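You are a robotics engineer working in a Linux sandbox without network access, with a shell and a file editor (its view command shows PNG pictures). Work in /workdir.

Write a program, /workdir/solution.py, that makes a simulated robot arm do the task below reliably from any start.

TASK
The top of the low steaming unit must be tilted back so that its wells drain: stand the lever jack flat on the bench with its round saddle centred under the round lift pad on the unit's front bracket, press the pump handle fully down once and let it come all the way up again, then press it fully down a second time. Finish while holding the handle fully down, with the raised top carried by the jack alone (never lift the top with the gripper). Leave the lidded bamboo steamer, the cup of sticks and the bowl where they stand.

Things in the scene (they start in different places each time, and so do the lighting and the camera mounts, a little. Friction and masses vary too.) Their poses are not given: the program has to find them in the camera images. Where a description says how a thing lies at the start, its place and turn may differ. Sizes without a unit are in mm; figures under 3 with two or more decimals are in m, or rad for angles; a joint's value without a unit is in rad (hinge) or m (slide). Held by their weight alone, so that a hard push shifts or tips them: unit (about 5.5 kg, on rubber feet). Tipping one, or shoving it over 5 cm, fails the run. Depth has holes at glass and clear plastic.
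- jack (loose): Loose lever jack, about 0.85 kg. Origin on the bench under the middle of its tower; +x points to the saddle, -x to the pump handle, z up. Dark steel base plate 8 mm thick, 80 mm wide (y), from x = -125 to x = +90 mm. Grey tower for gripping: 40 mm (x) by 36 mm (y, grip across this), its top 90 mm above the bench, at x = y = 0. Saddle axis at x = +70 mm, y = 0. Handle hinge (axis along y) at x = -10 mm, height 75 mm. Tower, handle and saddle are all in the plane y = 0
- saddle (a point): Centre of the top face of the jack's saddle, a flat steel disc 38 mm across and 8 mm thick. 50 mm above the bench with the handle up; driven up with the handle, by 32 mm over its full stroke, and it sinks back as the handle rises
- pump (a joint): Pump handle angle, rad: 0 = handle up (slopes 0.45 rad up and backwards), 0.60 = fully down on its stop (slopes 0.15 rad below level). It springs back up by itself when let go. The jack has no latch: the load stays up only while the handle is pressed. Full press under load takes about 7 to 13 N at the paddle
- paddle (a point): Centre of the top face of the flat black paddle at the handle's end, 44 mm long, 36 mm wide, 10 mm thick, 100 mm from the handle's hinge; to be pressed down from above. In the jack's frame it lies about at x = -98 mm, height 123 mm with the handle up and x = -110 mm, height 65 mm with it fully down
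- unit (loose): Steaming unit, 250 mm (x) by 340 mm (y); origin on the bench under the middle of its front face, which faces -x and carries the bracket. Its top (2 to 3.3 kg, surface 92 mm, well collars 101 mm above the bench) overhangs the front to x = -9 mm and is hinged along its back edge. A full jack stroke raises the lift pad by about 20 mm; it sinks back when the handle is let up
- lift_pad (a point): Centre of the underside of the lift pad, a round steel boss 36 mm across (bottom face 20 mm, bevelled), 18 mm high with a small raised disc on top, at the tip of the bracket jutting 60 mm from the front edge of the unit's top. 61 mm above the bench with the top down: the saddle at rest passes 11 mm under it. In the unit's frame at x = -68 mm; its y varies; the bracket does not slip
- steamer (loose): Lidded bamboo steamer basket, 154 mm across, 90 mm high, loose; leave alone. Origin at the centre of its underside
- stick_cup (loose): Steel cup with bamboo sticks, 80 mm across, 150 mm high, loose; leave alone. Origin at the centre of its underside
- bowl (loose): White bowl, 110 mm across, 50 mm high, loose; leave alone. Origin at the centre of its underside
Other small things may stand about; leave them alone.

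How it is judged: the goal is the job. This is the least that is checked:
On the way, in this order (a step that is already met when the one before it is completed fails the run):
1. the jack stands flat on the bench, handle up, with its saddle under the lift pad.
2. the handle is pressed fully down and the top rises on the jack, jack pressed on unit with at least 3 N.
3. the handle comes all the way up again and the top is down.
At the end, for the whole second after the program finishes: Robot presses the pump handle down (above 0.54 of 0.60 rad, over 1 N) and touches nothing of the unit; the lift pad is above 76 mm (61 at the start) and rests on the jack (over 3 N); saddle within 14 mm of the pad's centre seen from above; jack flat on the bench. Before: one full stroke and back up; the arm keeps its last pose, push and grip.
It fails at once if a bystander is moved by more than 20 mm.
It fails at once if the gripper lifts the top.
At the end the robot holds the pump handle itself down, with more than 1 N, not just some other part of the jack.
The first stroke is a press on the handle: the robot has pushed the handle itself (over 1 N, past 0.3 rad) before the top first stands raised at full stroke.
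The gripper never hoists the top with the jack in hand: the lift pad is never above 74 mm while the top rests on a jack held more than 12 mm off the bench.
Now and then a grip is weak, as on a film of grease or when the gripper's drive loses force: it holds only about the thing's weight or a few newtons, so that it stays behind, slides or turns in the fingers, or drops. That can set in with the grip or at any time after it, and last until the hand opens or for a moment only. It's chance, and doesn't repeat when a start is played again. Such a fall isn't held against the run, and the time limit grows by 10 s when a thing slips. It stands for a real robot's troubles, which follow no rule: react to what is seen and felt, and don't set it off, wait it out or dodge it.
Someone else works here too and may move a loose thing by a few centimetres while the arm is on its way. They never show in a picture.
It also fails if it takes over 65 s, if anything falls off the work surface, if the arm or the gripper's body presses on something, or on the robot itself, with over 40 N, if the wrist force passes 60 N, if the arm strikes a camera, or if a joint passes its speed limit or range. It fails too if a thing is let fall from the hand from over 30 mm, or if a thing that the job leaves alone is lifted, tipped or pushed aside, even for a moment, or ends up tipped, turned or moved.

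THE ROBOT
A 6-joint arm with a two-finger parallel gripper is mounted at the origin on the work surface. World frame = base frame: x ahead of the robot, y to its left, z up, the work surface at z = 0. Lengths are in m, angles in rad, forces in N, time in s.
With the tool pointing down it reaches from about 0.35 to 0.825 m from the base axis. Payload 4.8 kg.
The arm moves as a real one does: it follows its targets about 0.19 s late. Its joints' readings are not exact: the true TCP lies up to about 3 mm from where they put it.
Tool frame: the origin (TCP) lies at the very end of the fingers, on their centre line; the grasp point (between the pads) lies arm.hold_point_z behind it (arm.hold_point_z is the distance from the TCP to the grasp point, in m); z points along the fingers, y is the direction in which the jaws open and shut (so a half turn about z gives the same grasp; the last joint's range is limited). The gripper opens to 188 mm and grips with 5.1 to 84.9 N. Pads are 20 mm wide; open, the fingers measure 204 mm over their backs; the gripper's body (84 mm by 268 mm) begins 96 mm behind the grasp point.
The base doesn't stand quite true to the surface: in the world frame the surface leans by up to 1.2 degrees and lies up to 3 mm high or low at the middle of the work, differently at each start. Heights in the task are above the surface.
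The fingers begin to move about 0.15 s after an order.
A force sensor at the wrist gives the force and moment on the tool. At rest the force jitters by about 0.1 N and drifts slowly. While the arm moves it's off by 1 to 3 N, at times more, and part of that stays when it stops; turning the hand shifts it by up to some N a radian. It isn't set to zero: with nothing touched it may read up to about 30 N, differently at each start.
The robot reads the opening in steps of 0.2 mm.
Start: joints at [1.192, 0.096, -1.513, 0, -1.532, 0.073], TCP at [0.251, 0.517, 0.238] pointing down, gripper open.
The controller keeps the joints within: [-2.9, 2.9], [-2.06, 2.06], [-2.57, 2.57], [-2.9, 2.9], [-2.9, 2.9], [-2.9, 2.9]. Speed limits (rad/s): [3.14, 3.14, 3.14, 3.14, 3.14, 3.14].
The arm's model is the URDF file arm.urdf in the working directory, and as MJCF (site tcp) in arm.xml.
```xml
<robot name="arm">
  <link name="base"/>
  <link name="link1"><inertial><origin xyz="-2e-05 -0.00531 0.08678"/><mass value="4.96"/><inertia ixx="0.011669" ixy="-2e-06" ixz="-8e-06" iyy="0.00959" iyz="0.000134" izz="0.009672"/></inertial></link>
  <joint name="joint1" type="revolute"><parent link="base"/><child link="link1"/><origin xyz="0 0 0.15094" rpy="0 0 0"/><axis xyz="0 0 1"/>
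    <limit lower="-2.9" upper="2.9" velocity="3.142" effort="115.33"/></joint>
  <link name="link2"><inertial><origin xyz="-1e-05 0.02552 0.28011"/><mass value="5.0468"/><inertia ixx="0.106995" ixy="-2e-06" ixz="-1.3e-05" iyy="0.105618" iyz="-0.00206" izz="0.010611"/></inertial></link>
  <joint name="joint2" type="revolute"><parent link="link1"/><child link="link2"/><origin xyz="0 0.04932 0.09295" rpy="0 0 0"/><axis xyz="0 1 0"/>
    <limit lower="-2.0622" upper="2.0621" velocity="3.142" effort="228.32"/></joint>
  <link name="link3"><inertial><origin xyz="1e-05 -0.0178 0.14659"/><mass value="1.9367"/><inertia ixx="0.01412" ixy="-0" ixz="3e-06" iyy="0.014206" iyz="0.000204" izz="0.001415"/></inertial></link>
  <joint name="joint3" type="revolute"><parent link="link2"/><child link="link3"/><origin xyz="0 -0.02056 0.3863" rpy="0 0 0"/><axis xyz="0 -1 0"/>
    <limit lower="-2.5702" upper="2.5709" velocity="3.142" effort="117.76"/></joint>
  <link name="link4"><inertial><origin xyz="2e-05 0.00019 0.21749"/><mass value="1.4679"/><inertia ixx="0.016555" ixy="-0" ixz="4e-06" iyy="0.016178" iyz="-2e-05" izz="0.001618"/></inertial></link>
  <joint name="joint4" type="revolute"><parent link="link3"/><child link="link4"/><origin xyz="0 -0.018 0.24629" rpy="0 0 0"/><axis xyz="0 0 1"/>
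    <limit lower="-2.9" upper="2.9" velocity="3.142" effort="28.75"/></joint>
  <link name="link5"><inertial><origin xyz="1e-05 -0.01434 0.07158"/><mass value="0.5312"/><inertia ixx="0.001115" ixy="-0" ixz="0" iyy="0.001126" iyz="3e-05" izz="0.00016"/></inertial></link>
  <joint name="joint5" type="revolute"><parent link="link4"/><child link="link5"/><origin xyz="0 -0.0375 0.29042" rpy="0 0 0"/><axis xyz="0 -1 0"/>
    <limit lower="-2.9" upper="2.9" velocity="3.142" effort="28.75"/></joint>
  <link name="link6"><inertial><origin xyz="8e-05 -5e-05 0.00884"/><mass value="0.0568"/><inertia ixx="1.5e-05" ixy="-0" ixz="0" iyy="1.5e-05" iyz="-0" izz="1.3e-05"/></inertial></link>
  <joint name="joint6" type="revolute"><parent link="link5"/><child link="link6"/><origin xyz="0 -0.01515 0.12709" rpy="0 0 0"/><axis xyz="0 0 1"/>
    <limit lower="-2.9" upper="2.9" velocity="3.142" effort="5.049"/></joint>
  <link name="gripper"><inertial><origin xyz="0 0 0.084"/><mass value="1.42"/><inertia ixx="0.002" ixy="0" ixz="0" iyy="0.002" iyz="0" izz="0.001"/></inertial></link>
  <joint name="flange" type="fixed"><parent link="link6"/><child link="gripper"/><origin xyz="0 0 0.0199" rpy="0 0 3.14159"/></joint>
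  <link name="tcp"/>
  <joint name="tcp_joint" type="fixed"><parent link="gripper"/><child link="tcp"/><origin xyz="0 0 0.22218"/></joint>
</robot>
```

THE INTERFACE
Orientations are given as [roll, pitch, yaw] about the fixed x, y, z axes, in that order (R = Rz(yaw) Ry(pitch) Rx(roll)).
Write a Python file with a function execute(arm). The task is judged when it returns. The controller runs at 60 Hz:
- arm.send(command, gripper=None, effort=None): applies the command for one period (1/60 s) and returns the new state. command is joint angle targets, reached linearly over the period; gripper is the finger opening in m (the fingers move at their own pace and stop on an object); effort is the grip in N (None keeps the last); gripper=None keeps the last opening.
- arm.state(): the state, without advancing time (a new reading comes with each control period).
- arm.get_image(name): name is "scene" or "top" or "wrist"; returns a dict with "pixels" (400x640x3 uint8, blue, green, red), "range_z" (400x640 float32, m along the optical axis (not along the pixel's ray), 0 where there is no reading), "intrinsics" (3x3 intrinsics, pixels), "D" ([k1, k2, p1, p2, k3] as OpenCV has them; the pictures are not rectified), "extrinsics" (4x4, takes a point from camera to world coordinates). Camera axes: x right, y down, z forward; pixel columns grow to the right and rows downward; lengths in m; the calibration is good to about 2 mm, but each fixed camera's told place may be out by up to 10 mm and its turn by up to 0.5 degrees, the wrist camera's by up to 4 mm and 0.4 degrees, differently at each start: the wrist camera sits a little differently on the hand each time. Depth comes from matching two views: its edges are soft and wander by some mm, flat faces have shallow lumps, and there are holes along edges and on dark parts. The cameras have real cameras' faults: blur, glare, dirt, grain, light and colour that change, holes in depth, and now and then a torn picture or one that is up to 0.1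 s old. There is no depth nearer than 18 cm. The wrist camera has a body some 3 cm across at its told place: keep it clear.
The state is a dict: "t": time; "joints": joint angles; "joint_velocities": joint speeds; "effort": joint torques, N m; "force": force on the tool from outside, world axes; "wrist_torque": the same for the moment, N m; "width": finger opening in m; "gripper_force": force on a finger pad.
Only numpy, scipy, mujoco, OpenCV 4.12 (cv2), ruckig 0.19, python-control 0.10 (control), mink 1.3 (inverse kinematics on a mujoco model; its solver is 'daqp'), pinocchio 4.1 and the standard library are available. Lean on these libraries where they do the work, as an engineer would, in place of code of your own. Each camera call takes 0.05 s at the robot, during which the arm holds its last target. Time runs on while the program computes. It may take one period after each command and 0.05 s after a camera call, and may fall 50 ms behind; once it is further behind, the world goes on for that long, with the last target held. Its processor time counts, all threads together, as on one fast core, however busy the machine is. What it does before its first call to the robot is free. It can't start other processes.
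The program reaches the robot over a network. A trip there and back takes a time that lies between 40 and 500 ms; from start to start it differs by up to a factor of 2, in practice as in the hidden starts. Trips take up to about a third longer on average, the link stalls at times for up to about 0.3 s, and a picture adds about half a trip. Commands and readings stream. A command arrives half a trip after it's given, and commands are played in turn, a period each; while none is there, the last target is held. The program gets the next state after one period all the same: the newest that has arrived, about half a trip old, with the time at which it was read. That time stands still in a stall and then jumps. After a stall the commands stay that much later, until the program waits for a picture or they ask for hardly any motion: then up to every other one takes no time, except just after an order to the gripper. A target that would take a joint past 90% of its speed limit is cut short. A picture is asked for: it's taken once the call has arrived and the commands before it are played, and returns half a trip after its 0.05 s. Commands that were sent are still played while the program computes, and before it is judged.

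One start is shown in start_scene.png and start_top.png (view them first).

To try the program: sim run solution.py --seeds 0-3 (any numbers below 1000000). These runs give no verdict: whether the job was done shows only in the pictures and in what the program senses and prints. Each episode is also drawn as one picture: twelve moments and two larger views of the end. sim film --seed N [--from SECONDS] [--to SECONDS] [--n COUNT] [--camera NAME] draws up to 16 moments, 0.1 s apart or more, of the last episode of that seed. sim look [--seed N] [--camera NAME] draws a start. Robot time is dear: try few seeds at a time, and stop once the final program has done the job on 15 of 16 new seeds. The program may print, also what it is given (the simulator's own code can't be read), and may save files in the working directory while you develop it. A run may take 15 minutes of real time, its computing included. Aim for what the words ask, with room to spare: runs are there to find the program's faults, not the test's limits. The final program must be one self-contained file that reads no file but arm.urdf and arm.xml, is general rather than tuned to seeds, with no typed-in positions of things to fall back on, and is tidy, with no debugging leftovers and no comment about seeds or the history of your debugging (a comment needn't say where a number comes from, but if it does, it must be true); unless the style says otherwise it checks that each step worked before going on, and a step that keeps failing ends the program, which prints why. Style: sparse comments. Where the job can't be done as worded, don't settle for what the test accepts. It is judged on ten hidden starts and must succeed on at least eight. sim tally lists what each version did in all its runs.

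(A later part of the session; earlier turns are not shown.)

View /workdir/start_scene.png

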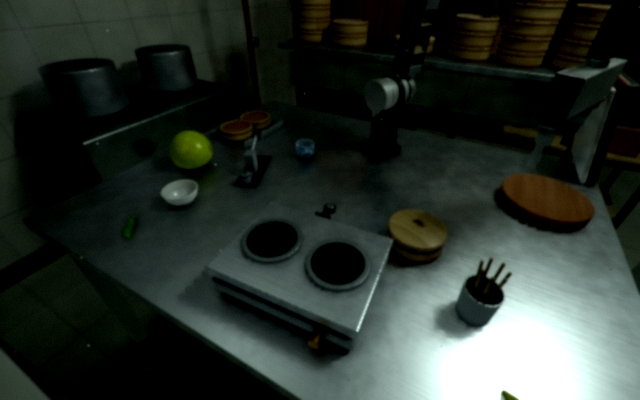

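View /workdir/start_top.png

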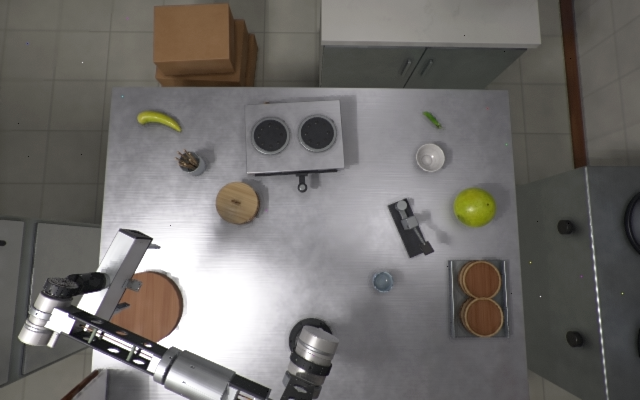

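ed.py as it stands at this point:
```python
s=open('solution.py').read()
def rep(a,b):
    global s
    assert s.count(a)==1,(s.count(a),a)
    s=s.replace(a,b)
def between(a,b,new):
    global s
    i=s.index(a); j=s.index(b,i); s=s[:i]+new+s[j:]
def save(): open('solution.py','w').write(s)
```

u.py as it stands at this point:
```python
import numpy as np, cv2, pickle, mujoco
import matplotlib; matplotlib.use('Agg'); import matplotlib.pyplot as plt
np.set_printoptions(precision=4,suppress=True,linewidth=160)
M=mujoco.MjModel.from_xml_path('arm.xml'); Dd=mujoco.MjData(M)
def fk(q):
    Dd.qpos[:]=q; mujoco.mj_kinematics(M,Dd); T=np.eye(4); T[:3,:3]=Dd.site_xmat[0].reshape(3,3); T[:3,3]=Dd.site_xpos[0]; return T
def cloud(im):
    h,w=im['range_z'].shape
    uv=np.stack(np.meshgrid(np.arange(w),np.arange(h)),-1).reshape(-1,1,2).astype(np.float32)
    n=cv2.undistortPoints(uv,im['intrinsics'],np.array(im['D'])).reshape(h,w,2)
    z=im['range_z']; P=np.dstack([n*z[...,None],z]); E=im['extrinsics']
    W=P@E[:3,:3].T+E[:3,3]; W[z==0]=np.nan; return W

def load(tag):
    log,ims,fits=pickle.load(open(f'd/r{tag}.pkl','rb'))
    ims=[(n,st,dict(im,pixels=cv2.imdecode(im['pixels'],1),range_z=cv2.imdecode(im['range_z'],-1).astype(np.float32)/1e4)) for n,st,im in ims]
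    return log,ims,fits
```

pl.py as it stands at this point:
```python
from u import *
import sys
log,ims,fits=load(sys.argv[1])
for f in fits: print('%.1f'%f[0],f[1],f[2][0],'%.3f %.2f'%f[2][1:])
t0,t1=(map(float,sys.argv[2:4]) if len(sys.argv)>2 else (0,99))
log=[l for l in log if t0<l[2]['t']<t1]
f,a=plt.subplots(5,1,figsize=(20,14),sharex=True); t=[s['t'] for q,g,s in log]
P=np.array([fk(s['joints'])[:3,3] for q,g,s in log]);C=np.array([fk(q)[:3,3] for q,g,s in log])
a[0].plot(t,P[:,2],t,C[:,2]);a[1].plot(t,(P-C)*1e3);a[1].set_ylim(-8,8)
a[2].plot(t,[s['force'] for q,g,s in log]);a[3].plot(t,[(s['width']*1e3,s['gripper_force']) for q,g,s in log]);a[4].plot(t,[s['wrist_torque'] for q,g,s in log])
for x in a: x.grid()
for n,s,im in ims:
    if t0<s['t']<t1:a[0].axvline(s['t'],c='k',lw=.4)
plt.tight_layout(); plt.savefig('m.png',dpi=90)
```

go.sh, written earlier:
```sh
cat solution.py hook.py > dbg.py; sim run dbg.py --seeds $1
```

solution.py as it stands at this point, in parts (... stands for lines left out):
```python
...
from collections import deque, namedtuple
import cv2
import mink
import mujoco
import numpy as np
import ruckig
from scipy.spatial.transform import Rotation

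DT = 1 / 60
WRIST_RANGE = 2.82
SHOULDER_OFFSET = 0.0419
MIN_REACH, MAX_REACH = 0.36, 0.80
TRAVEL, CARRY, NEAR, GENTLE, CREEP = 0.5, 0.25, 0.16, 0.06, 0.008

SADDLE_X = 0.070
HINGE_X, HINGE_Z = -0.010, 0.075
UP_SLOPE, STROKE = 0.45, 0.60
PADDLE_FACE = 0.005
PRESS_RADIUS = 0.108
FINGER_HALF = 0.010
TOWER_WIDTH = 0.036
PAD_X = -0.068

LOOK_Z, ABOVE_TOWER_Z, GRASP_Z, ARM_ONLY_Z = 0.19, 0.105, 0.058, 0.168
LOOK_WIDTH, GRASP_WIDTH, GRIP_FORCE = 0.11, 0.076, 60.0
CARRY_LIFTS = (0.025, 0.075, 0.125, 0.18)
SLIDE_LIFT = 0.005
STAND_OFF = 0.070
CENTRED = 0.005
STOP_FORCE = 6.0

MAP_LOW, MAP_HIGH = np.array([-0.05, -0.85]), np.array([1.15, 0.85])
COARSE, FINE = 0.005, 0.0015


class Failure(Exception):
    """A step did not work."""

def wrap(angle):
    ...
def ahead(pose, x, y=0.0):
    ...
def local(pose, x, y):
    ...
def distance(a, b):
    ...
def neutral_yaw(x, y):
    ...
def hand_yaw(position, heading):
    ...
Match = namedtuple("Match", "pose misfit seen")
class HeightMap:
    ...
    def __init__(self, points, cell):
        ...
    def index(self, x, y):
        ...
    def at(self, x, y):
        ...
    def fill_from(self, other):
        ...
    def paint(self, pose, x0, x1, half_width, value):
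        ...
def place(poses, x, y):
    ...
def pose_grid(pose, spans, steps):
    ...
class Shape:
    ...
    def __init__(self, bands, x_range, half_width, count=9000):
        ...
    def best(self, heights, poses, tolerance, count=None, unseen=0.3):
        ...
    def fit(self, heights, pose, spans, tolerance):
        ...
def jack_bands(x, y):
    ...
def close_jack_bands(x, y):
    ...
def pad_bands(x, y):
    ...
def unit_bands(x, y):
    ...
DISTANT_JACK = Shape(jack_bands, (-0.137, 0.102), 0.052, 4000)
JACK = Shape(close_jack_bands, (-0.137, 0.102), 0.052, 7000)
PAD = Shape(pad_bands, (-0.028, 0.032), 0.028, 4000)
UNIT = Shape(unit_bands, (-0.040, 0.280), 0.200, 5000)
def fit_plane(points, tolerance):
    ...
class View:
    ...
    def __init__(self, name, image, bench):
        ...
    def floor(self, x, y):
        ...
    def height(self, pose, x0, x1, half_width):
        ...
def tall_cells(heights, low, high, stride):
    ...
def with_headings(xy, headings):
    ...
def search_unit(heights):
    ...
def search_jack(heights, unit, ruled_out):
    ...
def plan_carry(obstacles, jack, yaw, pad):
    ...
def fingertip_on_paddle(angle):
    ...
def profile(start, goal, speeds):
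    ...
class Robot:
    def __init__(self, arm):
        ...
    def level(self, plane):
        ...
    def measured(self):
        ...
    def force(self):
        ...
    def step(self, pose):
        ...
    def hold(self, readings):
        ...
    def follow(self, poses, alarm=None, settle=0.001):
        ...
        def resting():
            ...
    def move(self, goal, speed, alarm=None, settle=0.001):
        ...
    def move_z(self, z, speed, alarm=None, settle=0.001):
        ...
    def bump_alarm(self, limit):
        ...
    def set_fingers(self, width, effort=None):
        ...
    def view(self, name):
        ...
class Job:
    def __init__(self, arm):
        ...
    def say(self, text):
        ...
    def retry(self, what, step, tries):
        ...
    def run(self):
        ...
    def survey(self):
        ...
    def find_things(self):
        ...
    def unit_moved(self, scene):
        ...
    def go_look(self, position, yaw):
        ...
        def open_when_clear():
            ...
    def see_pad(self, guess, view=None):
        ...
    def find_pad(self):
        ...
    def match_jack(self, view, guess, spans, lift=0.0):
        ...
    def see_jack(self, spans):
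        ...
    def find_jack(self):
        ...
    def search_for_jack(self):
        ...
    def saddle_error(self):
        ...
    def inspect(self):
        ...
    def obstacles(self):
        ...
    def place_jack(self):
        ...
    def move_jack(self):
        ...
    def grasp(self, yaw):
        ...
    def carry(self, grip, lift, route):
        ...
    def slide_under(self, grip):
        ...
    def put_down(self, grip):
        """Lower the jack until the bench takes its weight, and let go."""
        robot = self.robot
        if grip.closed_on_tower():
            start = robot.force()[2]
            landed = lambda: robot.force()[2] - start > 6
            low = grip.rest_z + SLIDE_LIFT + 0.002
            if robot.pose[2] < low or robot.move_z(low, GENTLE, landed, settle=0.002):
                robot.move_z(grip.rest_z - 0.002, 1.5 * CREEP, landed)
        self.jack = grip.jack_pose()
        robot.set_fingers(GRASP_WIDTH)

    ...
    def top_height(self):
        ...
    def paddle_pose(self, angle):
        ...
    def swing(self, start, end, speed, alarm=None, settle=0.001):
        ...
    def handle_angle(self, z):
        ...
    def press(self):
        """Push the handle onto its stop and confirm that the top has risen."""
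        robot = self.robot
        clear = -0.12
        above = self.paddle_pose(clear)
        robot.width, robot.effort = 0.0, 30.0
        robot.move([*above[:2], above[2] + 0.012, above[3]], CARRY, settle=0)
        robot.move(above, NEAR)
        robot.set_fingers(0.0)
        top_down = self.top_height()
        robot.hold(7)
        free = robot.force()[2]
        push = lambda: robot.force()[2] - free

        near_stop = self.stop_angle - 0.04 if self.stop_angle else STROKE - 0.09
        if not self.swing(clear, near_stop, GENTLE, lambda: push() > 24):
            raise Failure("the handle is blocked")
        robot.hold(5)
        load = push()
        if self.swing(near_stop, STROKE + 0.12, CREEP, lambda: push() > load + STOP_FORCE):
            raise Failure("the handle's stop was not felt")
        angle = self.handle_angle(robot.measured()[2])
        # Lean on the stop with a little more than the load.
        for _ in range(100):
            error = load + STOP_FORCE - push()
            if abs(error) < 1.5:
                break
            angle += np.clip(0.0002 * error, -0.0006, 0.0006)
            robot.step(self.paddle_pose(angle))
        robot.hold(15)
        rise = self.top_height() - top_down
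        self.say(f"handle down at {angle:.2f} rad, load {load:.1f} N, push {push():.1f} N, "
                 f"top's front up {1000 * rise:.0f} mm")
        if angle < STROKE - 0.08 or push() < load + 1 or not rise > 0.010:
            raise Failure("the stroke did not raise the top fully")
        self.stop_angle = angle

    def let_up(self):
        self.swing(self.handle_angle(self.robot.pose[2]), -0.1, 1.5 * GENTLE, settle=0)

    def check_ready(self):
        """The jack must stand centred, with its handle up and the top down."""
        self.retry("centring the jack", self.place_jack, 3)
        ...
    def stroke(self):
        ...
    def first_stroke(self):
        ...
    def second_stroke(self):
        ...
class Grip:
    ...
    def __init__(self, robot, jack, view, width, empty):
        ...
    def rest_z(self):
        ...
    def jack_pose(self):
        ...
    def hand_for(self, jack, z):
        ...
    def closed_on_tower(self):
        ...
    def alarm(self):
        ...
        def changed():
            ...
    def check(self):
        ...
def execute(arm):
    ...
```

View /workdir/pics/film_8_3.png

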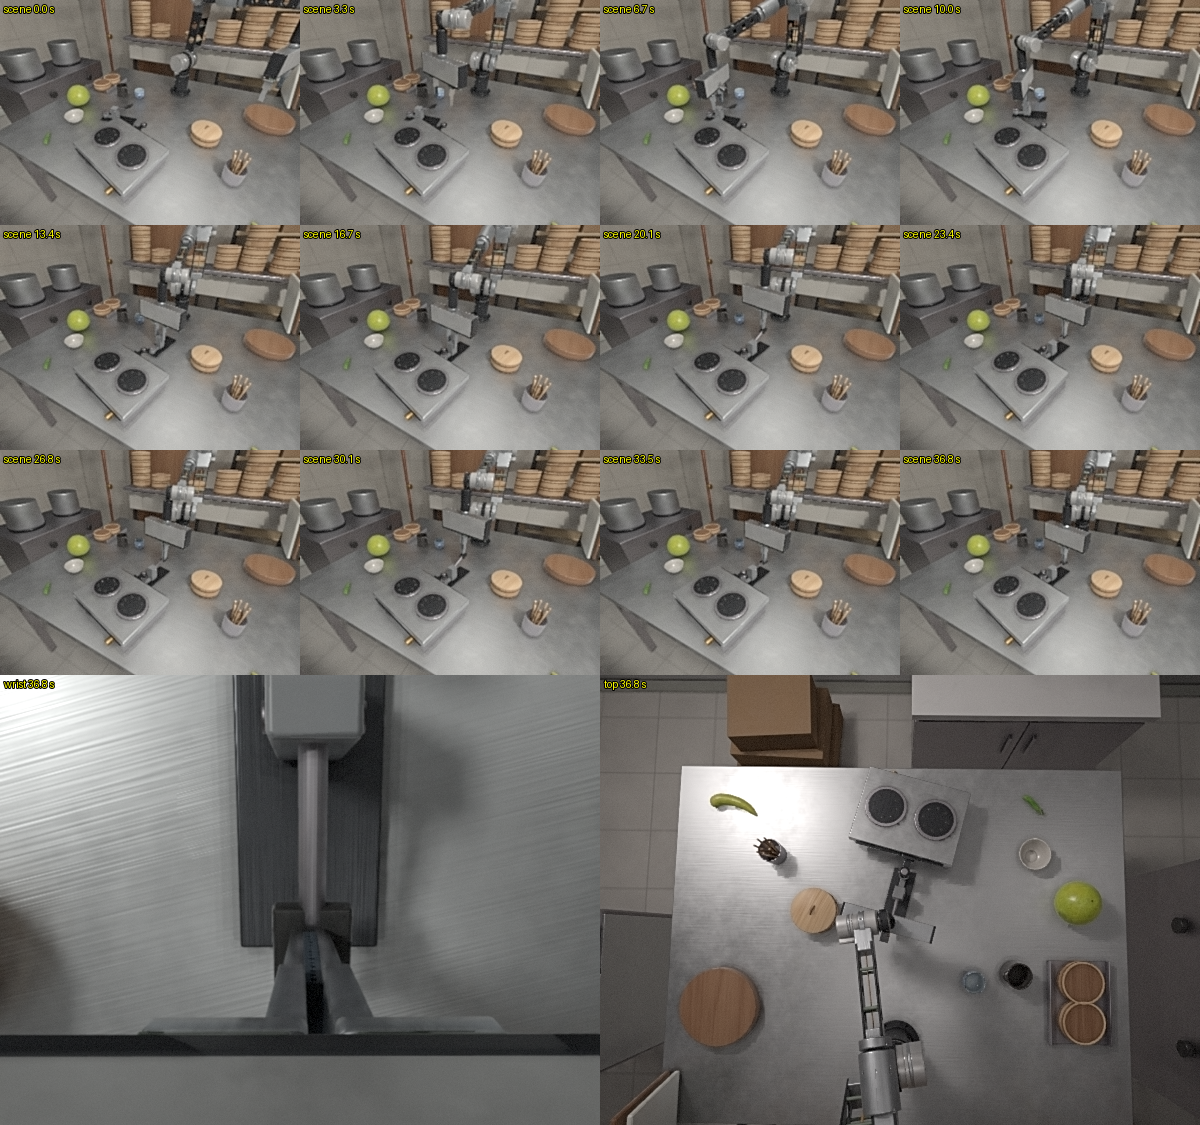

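```bash
cd /workdir; python - <<'E'
from ed import *
between("        near_stop = self.stop_angle","    def let_up",'''        angle = self.stop_angle - 0.06 if self.stop_angle else STROKE - 0.05
        if not self.swing(clear, angle, GENTLE, lambda: push() > 26, settle=0):
            raise Failure("the handle is blocked")
        robot.hold(24)
        load = min(push(), 16.0)
        angle = self.lean_on_stop(angle, lambda: load + STOP_FORCE - push())
        rise = self.top_height() - top_down
        robot.hold(7)
        reached = self.handle_angle(robot.measured()[2])
        self.say(f"handle down at {reached:.2f} rad, load {load:.1f} N, push {push():.1f} N, "
                 f"top's front up {1000 * rise:.0f} mm")
        if reached < STROKE - 0.08 or push() < load + 2 or not rise > 0.011:
            raise Failure("the stroke did not raise the top fully")
        self.stop_angle = angle

    def lean_on_stop(self, angle, shortfall):
        """Creep down until the stop is felt, then trim the push; returns the commanded angle."""
        robot = self.robot
        while shortfall() > 0:
            if angle > STROKE + 0.2:
                raise Failure("the handle's stop was not felt")
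            if robot.step(self.paddle_pose(angle)):
                angle += CREEP * DT / PRESS_RADIUS
        angle -= 0.015
        for _ in range(4):
            robot.step(self.paddle_pose(angle))
            robot.hold(28)
            if abs(shortfall()) < 2.5:
                break
            angle += np.clip(shortfall() / ARM_STIFFNESS, -0.002, 0.002) / PRESS_RADIUS
        return angle

''')
rep("STOP_FORCE = 6.0\n","STOP_FORCE = 6.0\nARM_STIFFNESS = 5000.0\n")
rep("0.06, 0.008\n","0.06, 0.010\n")
rep("1.5 * CREEP","CREEP")
save()
E
sh go.sh 0-2; sh go.sh 4-6
```

```text
seed 0: ran (45.77 s, 0.87 s of it while the program computed)
  peaks (forces smoothed over 0.04 s; joint_speed as a share of its limit): {'wrist_N': 21.8, 'joint_speed': 0.75}
  printed:
    tag 02214
      2.6 s  lift pad at [ 0.6   -0.084 -0.118]
      4.2 s  jack at [ 0.543 -0.223  1.31 ]
      8.1 s  carrying it 25 mm above the bench in 2 leg(s)
     12.5 s  placing the jack: the jack slipped in the fingers
     13.8 s  jack at [ 0.408 -0.159  0.39 ]
     17.7 s  carrying it 25 mm above the bench in 1 leg(s)
     26.3 s  saddle 2.3 mm from the pad's centre
     34.3 s  handle down at 0.59 rad, load 10.8 N, push 21.1 N, top's front up 15 mm
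     36.6 s  saddle 2.9 mm from the pad's centre
     44.2 s  handle down at 0.59 rad, load 11.0 N, push 21.3 N, top's front up 14 mm
     44.2 s  done: holding the handle down with the top raised
    misfit max {'J': 0.16, 'P': 0.093, 'U': 0.114, 'D': 0.178} seen min {'J': 0.31, 'P': 1.0}
seed 1: ran (47.48 s, 0.65 s of it while the program computed)
  peaks (forces smoothed over 0.04 s; joint_speed as a share of its limit): {'wrist_N': 23.24, 'joint_speed': 0.54}
  printed:
    tag 00584
      2.4 s  lift pad at [ 0.624  0.071 -0.171]
      4.9 s  jack at [0.455 0.384 3.529]
      8.8 s  carrying it 25 mm above the bench in 1 leg(s)
     15.9 s  placing the jack: the jack slipped in the fingers
     17.2 s  jack at [ 0.485  0.096 -0.188]
     27.6 s  saddle 1.1 mm from the pad's centre
     35.8 s  handle down at 0.65 rad, load 9.6 N, push 21.0 N, top's front up 15 mm
     38.2 s  saddle 0.5 mm from the pad's centre
     46.0 s  handle down at 0.65 rad, load 9.8 N, push 21.2 N, top's front up 16 mm
     46.0 s  done: holding the handle down with the top raised
    misfit max {'J': 0.112, 'P': 0.068, 'U': 0.121, 'D': 0.294} seen min {'J': 0.33, 'P': 1.0}
seed 2: ran (45.83 s, 0.74 s of it while the program computed)
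  peaks (forces smoothed over 0.04 s; joint_speed as a share of its limit): {'wrist_N': 22.46, 'joint_speed': 0.54}; upsets: ['jack was moved 19 mm at 3.9 s']
  printed:
    tag 00166
      2.3 s  lift pad at [ 0.631  0.074 -0.101]
      4.2 s  jack at [0.585 0.338 1.95 ]
      8.1 s  carrying it 25 mm above the bench in 2 leg(s)
     15.0 s  placing the jack: the jack slipped in the fingers
     16.4 s  jack at [ 0.492  0.087 -0.09 ]
     26.8 s  saddle 2.2 mm from the pad's centre
     34.3 s  handle down at 0.57 rad, load 11.1 N, push 21.7 N, top's front up 15 mm
     36.8 s  saddle 2.7 mm from the pad's centre
     44.3 s  handle down at 0.57 rad, load 11.2 N, push 21.8 N, top's front up 15 mm
     44.3 s  done: holding the handle down with the top raised
    misfit max {'J': 0.158, 'P': 0.112, 'U': 0.104, 'D': 0.172} seen min {'J': 0.31, 'P': 1.0}
seed 0 drawn, picture: /workdir/pics/film_11_0.png
seed 1 drawn, picture: /workdir/pics/film_11_1.png
seed 2 drawn, picture: /workdir/pics/film_11_2.png
3 run
seed 4: ran (37.49 s, 0.53 s of it while the program computed)
  peaks (forces smoothed over 0.04 s; joint_speed as a share of its limit): {'wrist_N': 22.38, 'joint_speed': 0.49}
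  printed:
    tag 04992
      2.3 s  lift pad at [ 0.581  0.102 -0.044]
      4.2 s  jack at [ 0.446 -0.326  0.32 ]
      8.3 s  carrying it 25 mm above the bench in 2 leg(s)
     18.9 s  saddle 1.0 mm from the pad's centre
     26.2 s  handle down at 0.55 rad, load 11.1 N, push 21.5 N, top's front up 14 mm
     28.6 s  saddle 2.0 mm from the pad's centre
     36.1 s  handle down at 0.55 rad, load 11.2 N, push 21.5 N, top's front up 14 mm
     36.1 s  done: holding the handle down with the top raised
    misfit max {'J': 0.135, 'P': 0.106, 'U': 0.117, 'D': 0.183} seen min {'J': 0.3, 'P': 1.0}
seed 5: ran (49.18 s, 0.7 s of it while the program computed)
  peaks (forces smoothed over 0.04 s; joint_speed as a share of its limit): {'wrist_N': 24.71, 'joint_speed': 0.65}
  printed:
    tag 00899
      2.2 s  lift pad at [ 0.515  0.13  -0.25 ]
      4.4 s  jack at [ 0.545 -0.189  3.049]
      8.4 s  carrying it 25 mm above the bench in 2 leg(s)
     19.7 s  jack at [0.367 0.13  6.283]
     30.3 s  saddle 1.2 mm from the pad's centre
     37.7 s  handle down at 0.57 rad, load 11.9 N, push 23.0 N, top's front up 14 mm
     40.1 s  saddle 0.3 mm from the pad's centre
     47.7 s  handle down at 0.57 rad, load 11.7 N, push 22.6 N, top's front up 14 mm
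     47.7 s  done: holding the handle down with the top raised
    misfit max {'J': 0.136, 'P': 0.105, 'U': 0.103, 'D': 0.175} seen min {'J': 0.17, 'P': 1.0}
seed 6: ran (36.85 s, 0.72 s of it while the program computed)
  peaks (forces smoothed over 0.04 s; joint_speed as a share of its limit): {'wrist_N': 22.24, 'joint_speed': 0.83}
  printed:
    tag 02114
      2.4 s  lift pad at [0.599 0.104 0.059]
      3.9 s  jack at [ 0.445  0.264 -0.937]
      7.9 s  carrying it 25 mm above the bench in 1 leg(s)
     17.4 s  saddle 1.0 mm from the pad's centre
     25.4 s  handle down at 0.64 rad, load 9.0 N, push 20.2 N, top's front up 14 mm
     27.9 s  saddle 1.7 mm from the pad's centre
     35.4 s  handle down at 0.64 rad, load 8.8 N, push 20.0 N, top's front up 14 mm
     35.4 s  done: holding the handle down with the top raised
    misfit max {'J': 0.141, 'P': 0.111, 'U': 0.125, 'D': 0.199} seen min {'J': 0.32, 'P': 1.0}
seed 4 drawn, picture: /workdir/pics/film_14_4.png
seed 5 drawn, picture: /workdir/pics/film_14_5.png
seed 6 drawn, picture: /workdir/pics/film_14_6.png
3 run
```

```bash
cd /workdir; cat > off5.py <<'E'
from u import *
import solution as S
f,a=plt.subplots(3,3,figsize=(22,14))
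for r,(tag,t0,t1) in enumerate((('02214',8.1,12.5),('00584',8.8,15.9),('00166',8.1,15.0))):
    log,ims,fits=load(tag)
    w=[(s['t'],im) for n,s,im in ims if n=='wrist' and t0-.1<s['t']<t1]; print([t for t,i in w])
    A,Bm=w[0][1],w[-1][1]; d=Bm['range_z']-A['range_z']; d[(A['range_z']==0)|(Bm['range_z']==0)]=np.nan
    a[r,0].imshow(d,vmin=-.006,vmax=.006,cmap='coolwarm'); a[r,1].imshow(np.dstack([A['pixels'][...,1],Bm['pixels'][...,1],Bm['pixels'][...,1]]))
    L=[l for l in log if t0-1<l[2]['t']<t1+1]; a[r,2].plot([s['t'] for q,g,s in L],[[*s['force'],s['gripper_force']/6,s['width']*100] for q,g,s in L]);a[r,2].grid()
plt.tight_layout(); plt.savefig('m1.png',dpi=85)
E
python off5.py; python pl.py 02114 >/dev/null
```

View /workdir/m1.png

View /workdir/m.png

```text
[8.1833, 11.15, 11.325]
[8.9833, 14.5, 14.7]
[8.2083, 13.525, 13.7083]
```

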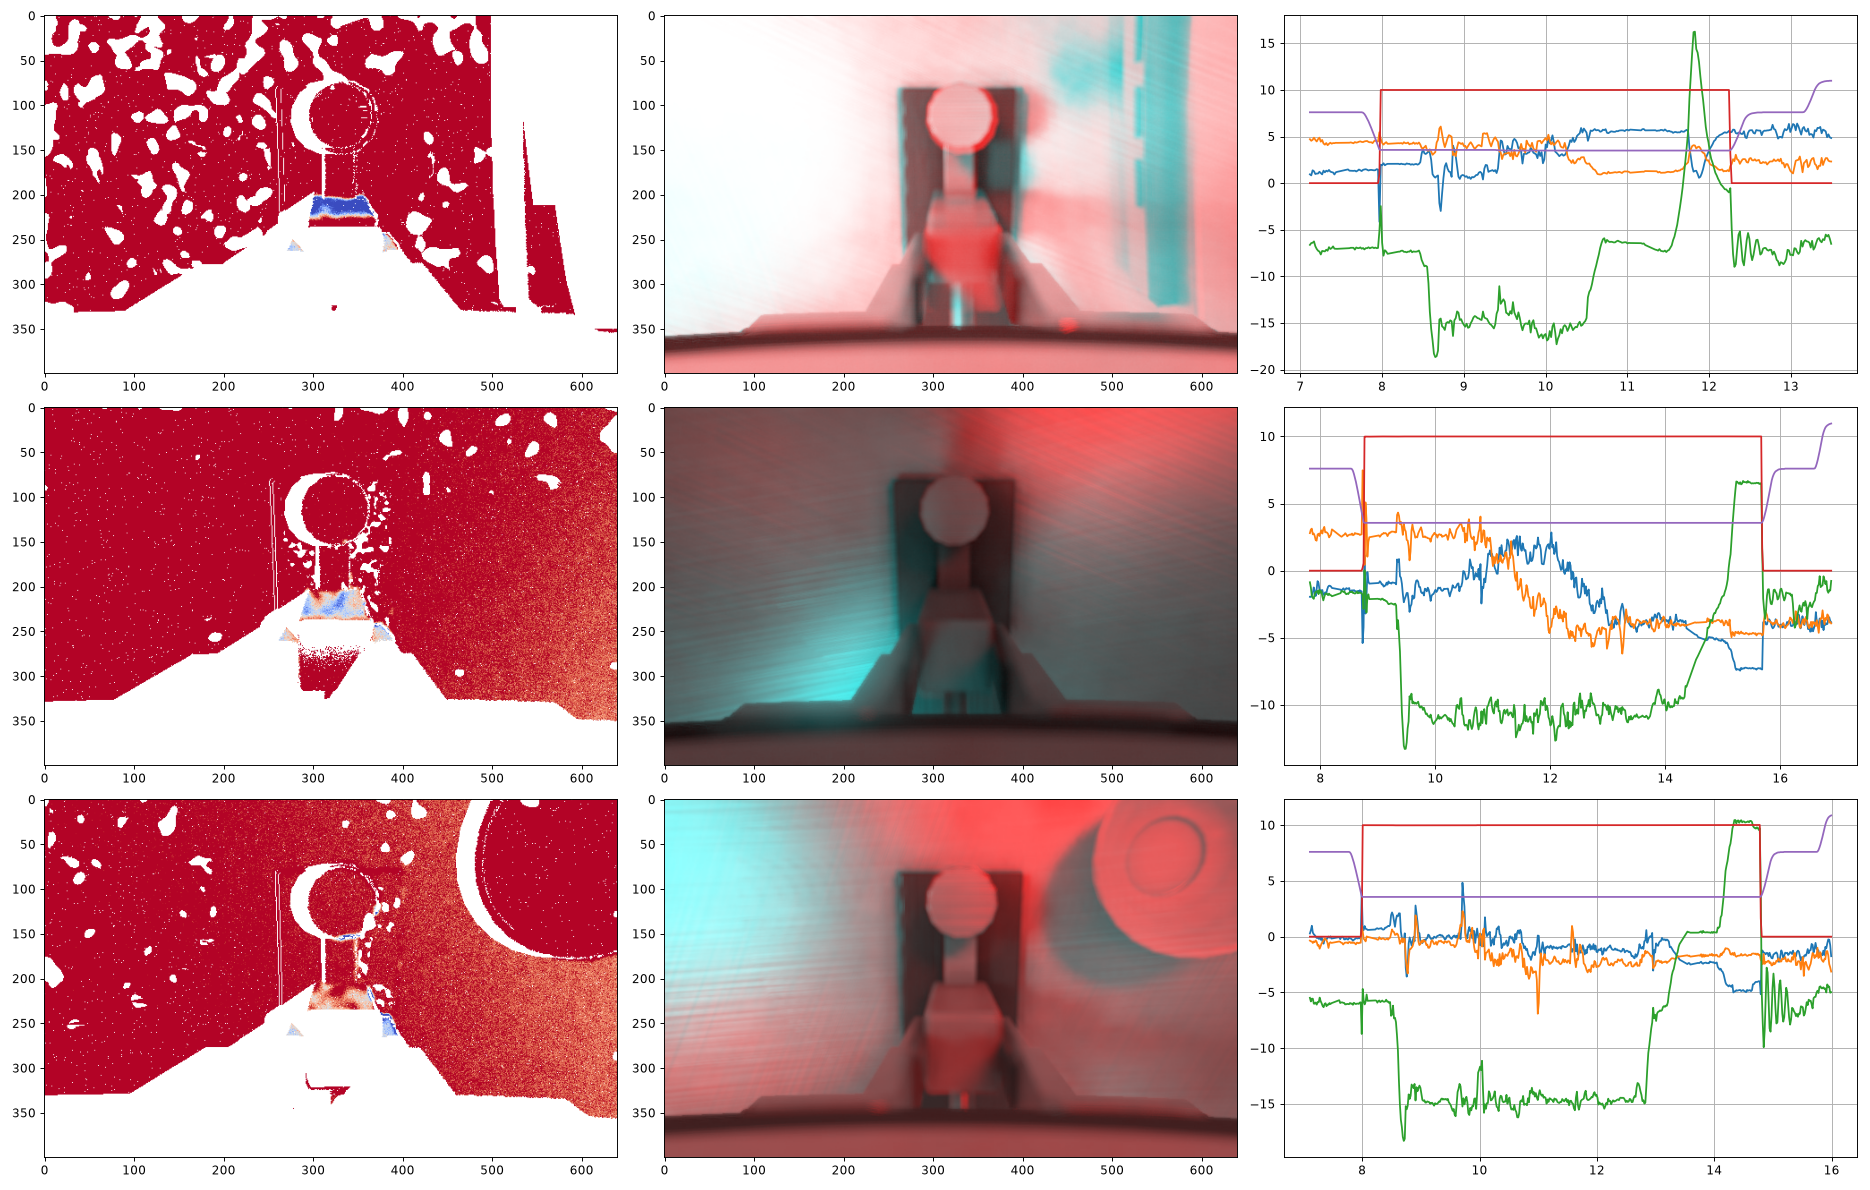

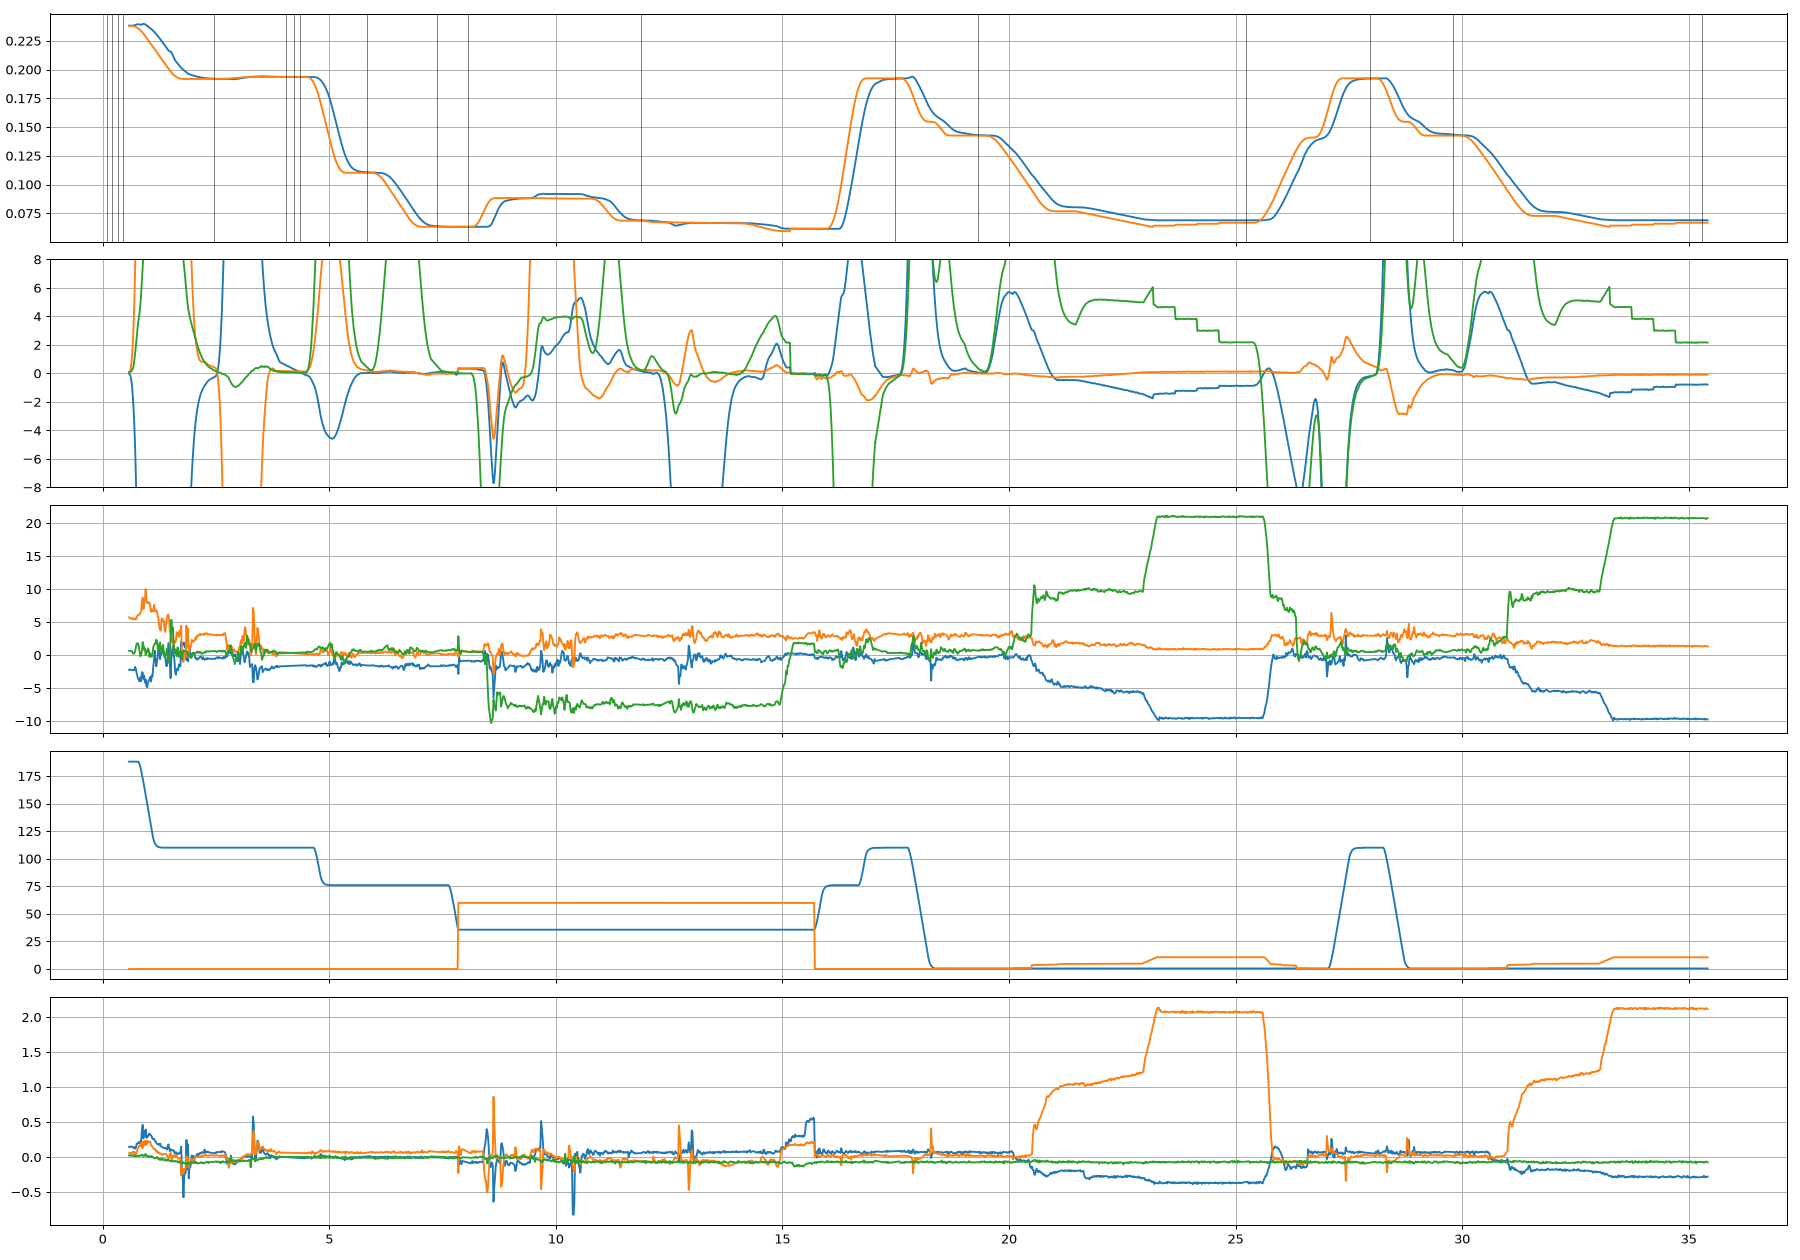

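```bash
cd /workdir; cat > off6.py <<'E'
from u import *
import sys
for tag in sys.argv[1:]:
    log,ims,fits=load(tag); o=[]
    for n,s,im in ims:
        if n=='wrist' and abs(s['width']-.036)<.004:
            z=im['range_z']; m=lambda r:np.median(r[r>0])*1e3 if (r>0).any() else np.nan
            o.append('t%.1f w%.1f sad %.1f link %.1f'%(s['t'],s['width']*1e3,m(z[100:125,320:345]),m(z[170:190,320:340])))
    t=np.array([s['t'] for q,g,s in log]);v=np.abs([s['joint_velocities'] for q,g,s in log]);i=v.max(1).argmax()
    print(tag,o,'vmax',t[i],v[i])
E
python off6.py 02214 00584 00166 01979 04992 00899 02114; sim tally
```

```text
02214 ['t8.2 w35.6 sad 203.4 link 240.1', 't11.2 w35.0 sad 231.1 link 268.6', 't11.3 w35.0 sad 231.2 link 268.7', 't17.8 w35.6 sad 203.2 link 240.0', 't21.0 w35.6 sad 203.1 link 239.9'] vmax 3.6417 [0.3667 0.1492 0.1566 0.009  0.0004 2.3498]
00584 ['t9.0 w35.6 sad 204.9 link 241.8', 't14.5 w35.6 sad 213.0 link 249.8', 't14.7 w35.6 sad 213.0 link 250.0', 't21.0 w35.6 sad 205.7 link 241.9', 't22.2 w35.6 sad 205.5 link 242.0'] vmax 3.7167 [0.3219 0.0012 0.0015 0.0003 0.0008 1.7076]
00166 ['t8.2 w35.6 sad 203.6 link 240.4', 't13.5 w35.6 sad 209.8 link 246.9', 't13.7 w35.6 sad 209.7 link 246.8', 't20.2 w35.6 sad 203.4 link 240.1', 't21.4 w35.6 sad 203.3 link 240.0'] vmax 3.6 [0.3424 0.2018 0.2465 0.     0.04   1.6914]
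01979 ['t8.3 w35.6 sad 205.4 link 242.1', 't13.0 w35.6 sad 205.4 link 242.1'] vmax 3.6333 [0.614  0.2323 0.2356 0.0058 0.0003 1.3031]
04992 ['t8.4 w35.6 sad 203.5 link 240.4', 't13.4 w35.6 sad 203.4 link 240.2'] vmax 3.45 [1.0325 0.0038 0.0107 0.0162 0.0203 1.5526]
00899 ['t8.6 w35.6 sad nan link nan', 't23.6 w35.6 sad 203.9 link 241.0', 't24.8 w35.6 sad 203.8 link 240.6'] vmax 18.4083 [0.0001 0.0129 0.0004 0.     0.0056 2.0377]
02114 ['t8.1 w35.6 sad 204.1 link 240.9', 't11.9 w35.6 sad 204.2 link 240.9'] vmax 3.2167 [0.7656 0.1902 0.1826 0.0018 0.0006 2.6028]
version 1, probe.py: 3 runs, on seeds 1-3; peak wrist force 2 N, highest fall 0 mm, largest shift of a thing to be left alone 0 mm
version 2, probe.py: 2 runs, on seeds 1,3; peak wrist force 4 N, highest fall 0 mm, largest shift of a thing to be left alone 0 mm
version 3, dbg.py: 1 runs, on seeds 3; peak wrist force 20 N, highest fall 0 mm, largest shift of a thing to be left alone 0 mm
version 4, dbg.py: 1 runs, on seeds 3; peak wrist force 11 N, highest fall 0 mm, largest shift of a thing to be left alone 0 mm
version 5, dbg.py: 1 runs, on seeds 3; peak wrist force 21 N, highest fall 0 mm, largest shift of a thing to be left alone 0 mm
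version 6, dbg.py: 6 runs, on seeds 0-2,4-6; peak wrist force 25 N, highest fall 0 mm, largest shift of a thing to be left alone 0 mm
The program as it stands hasn't run.
```

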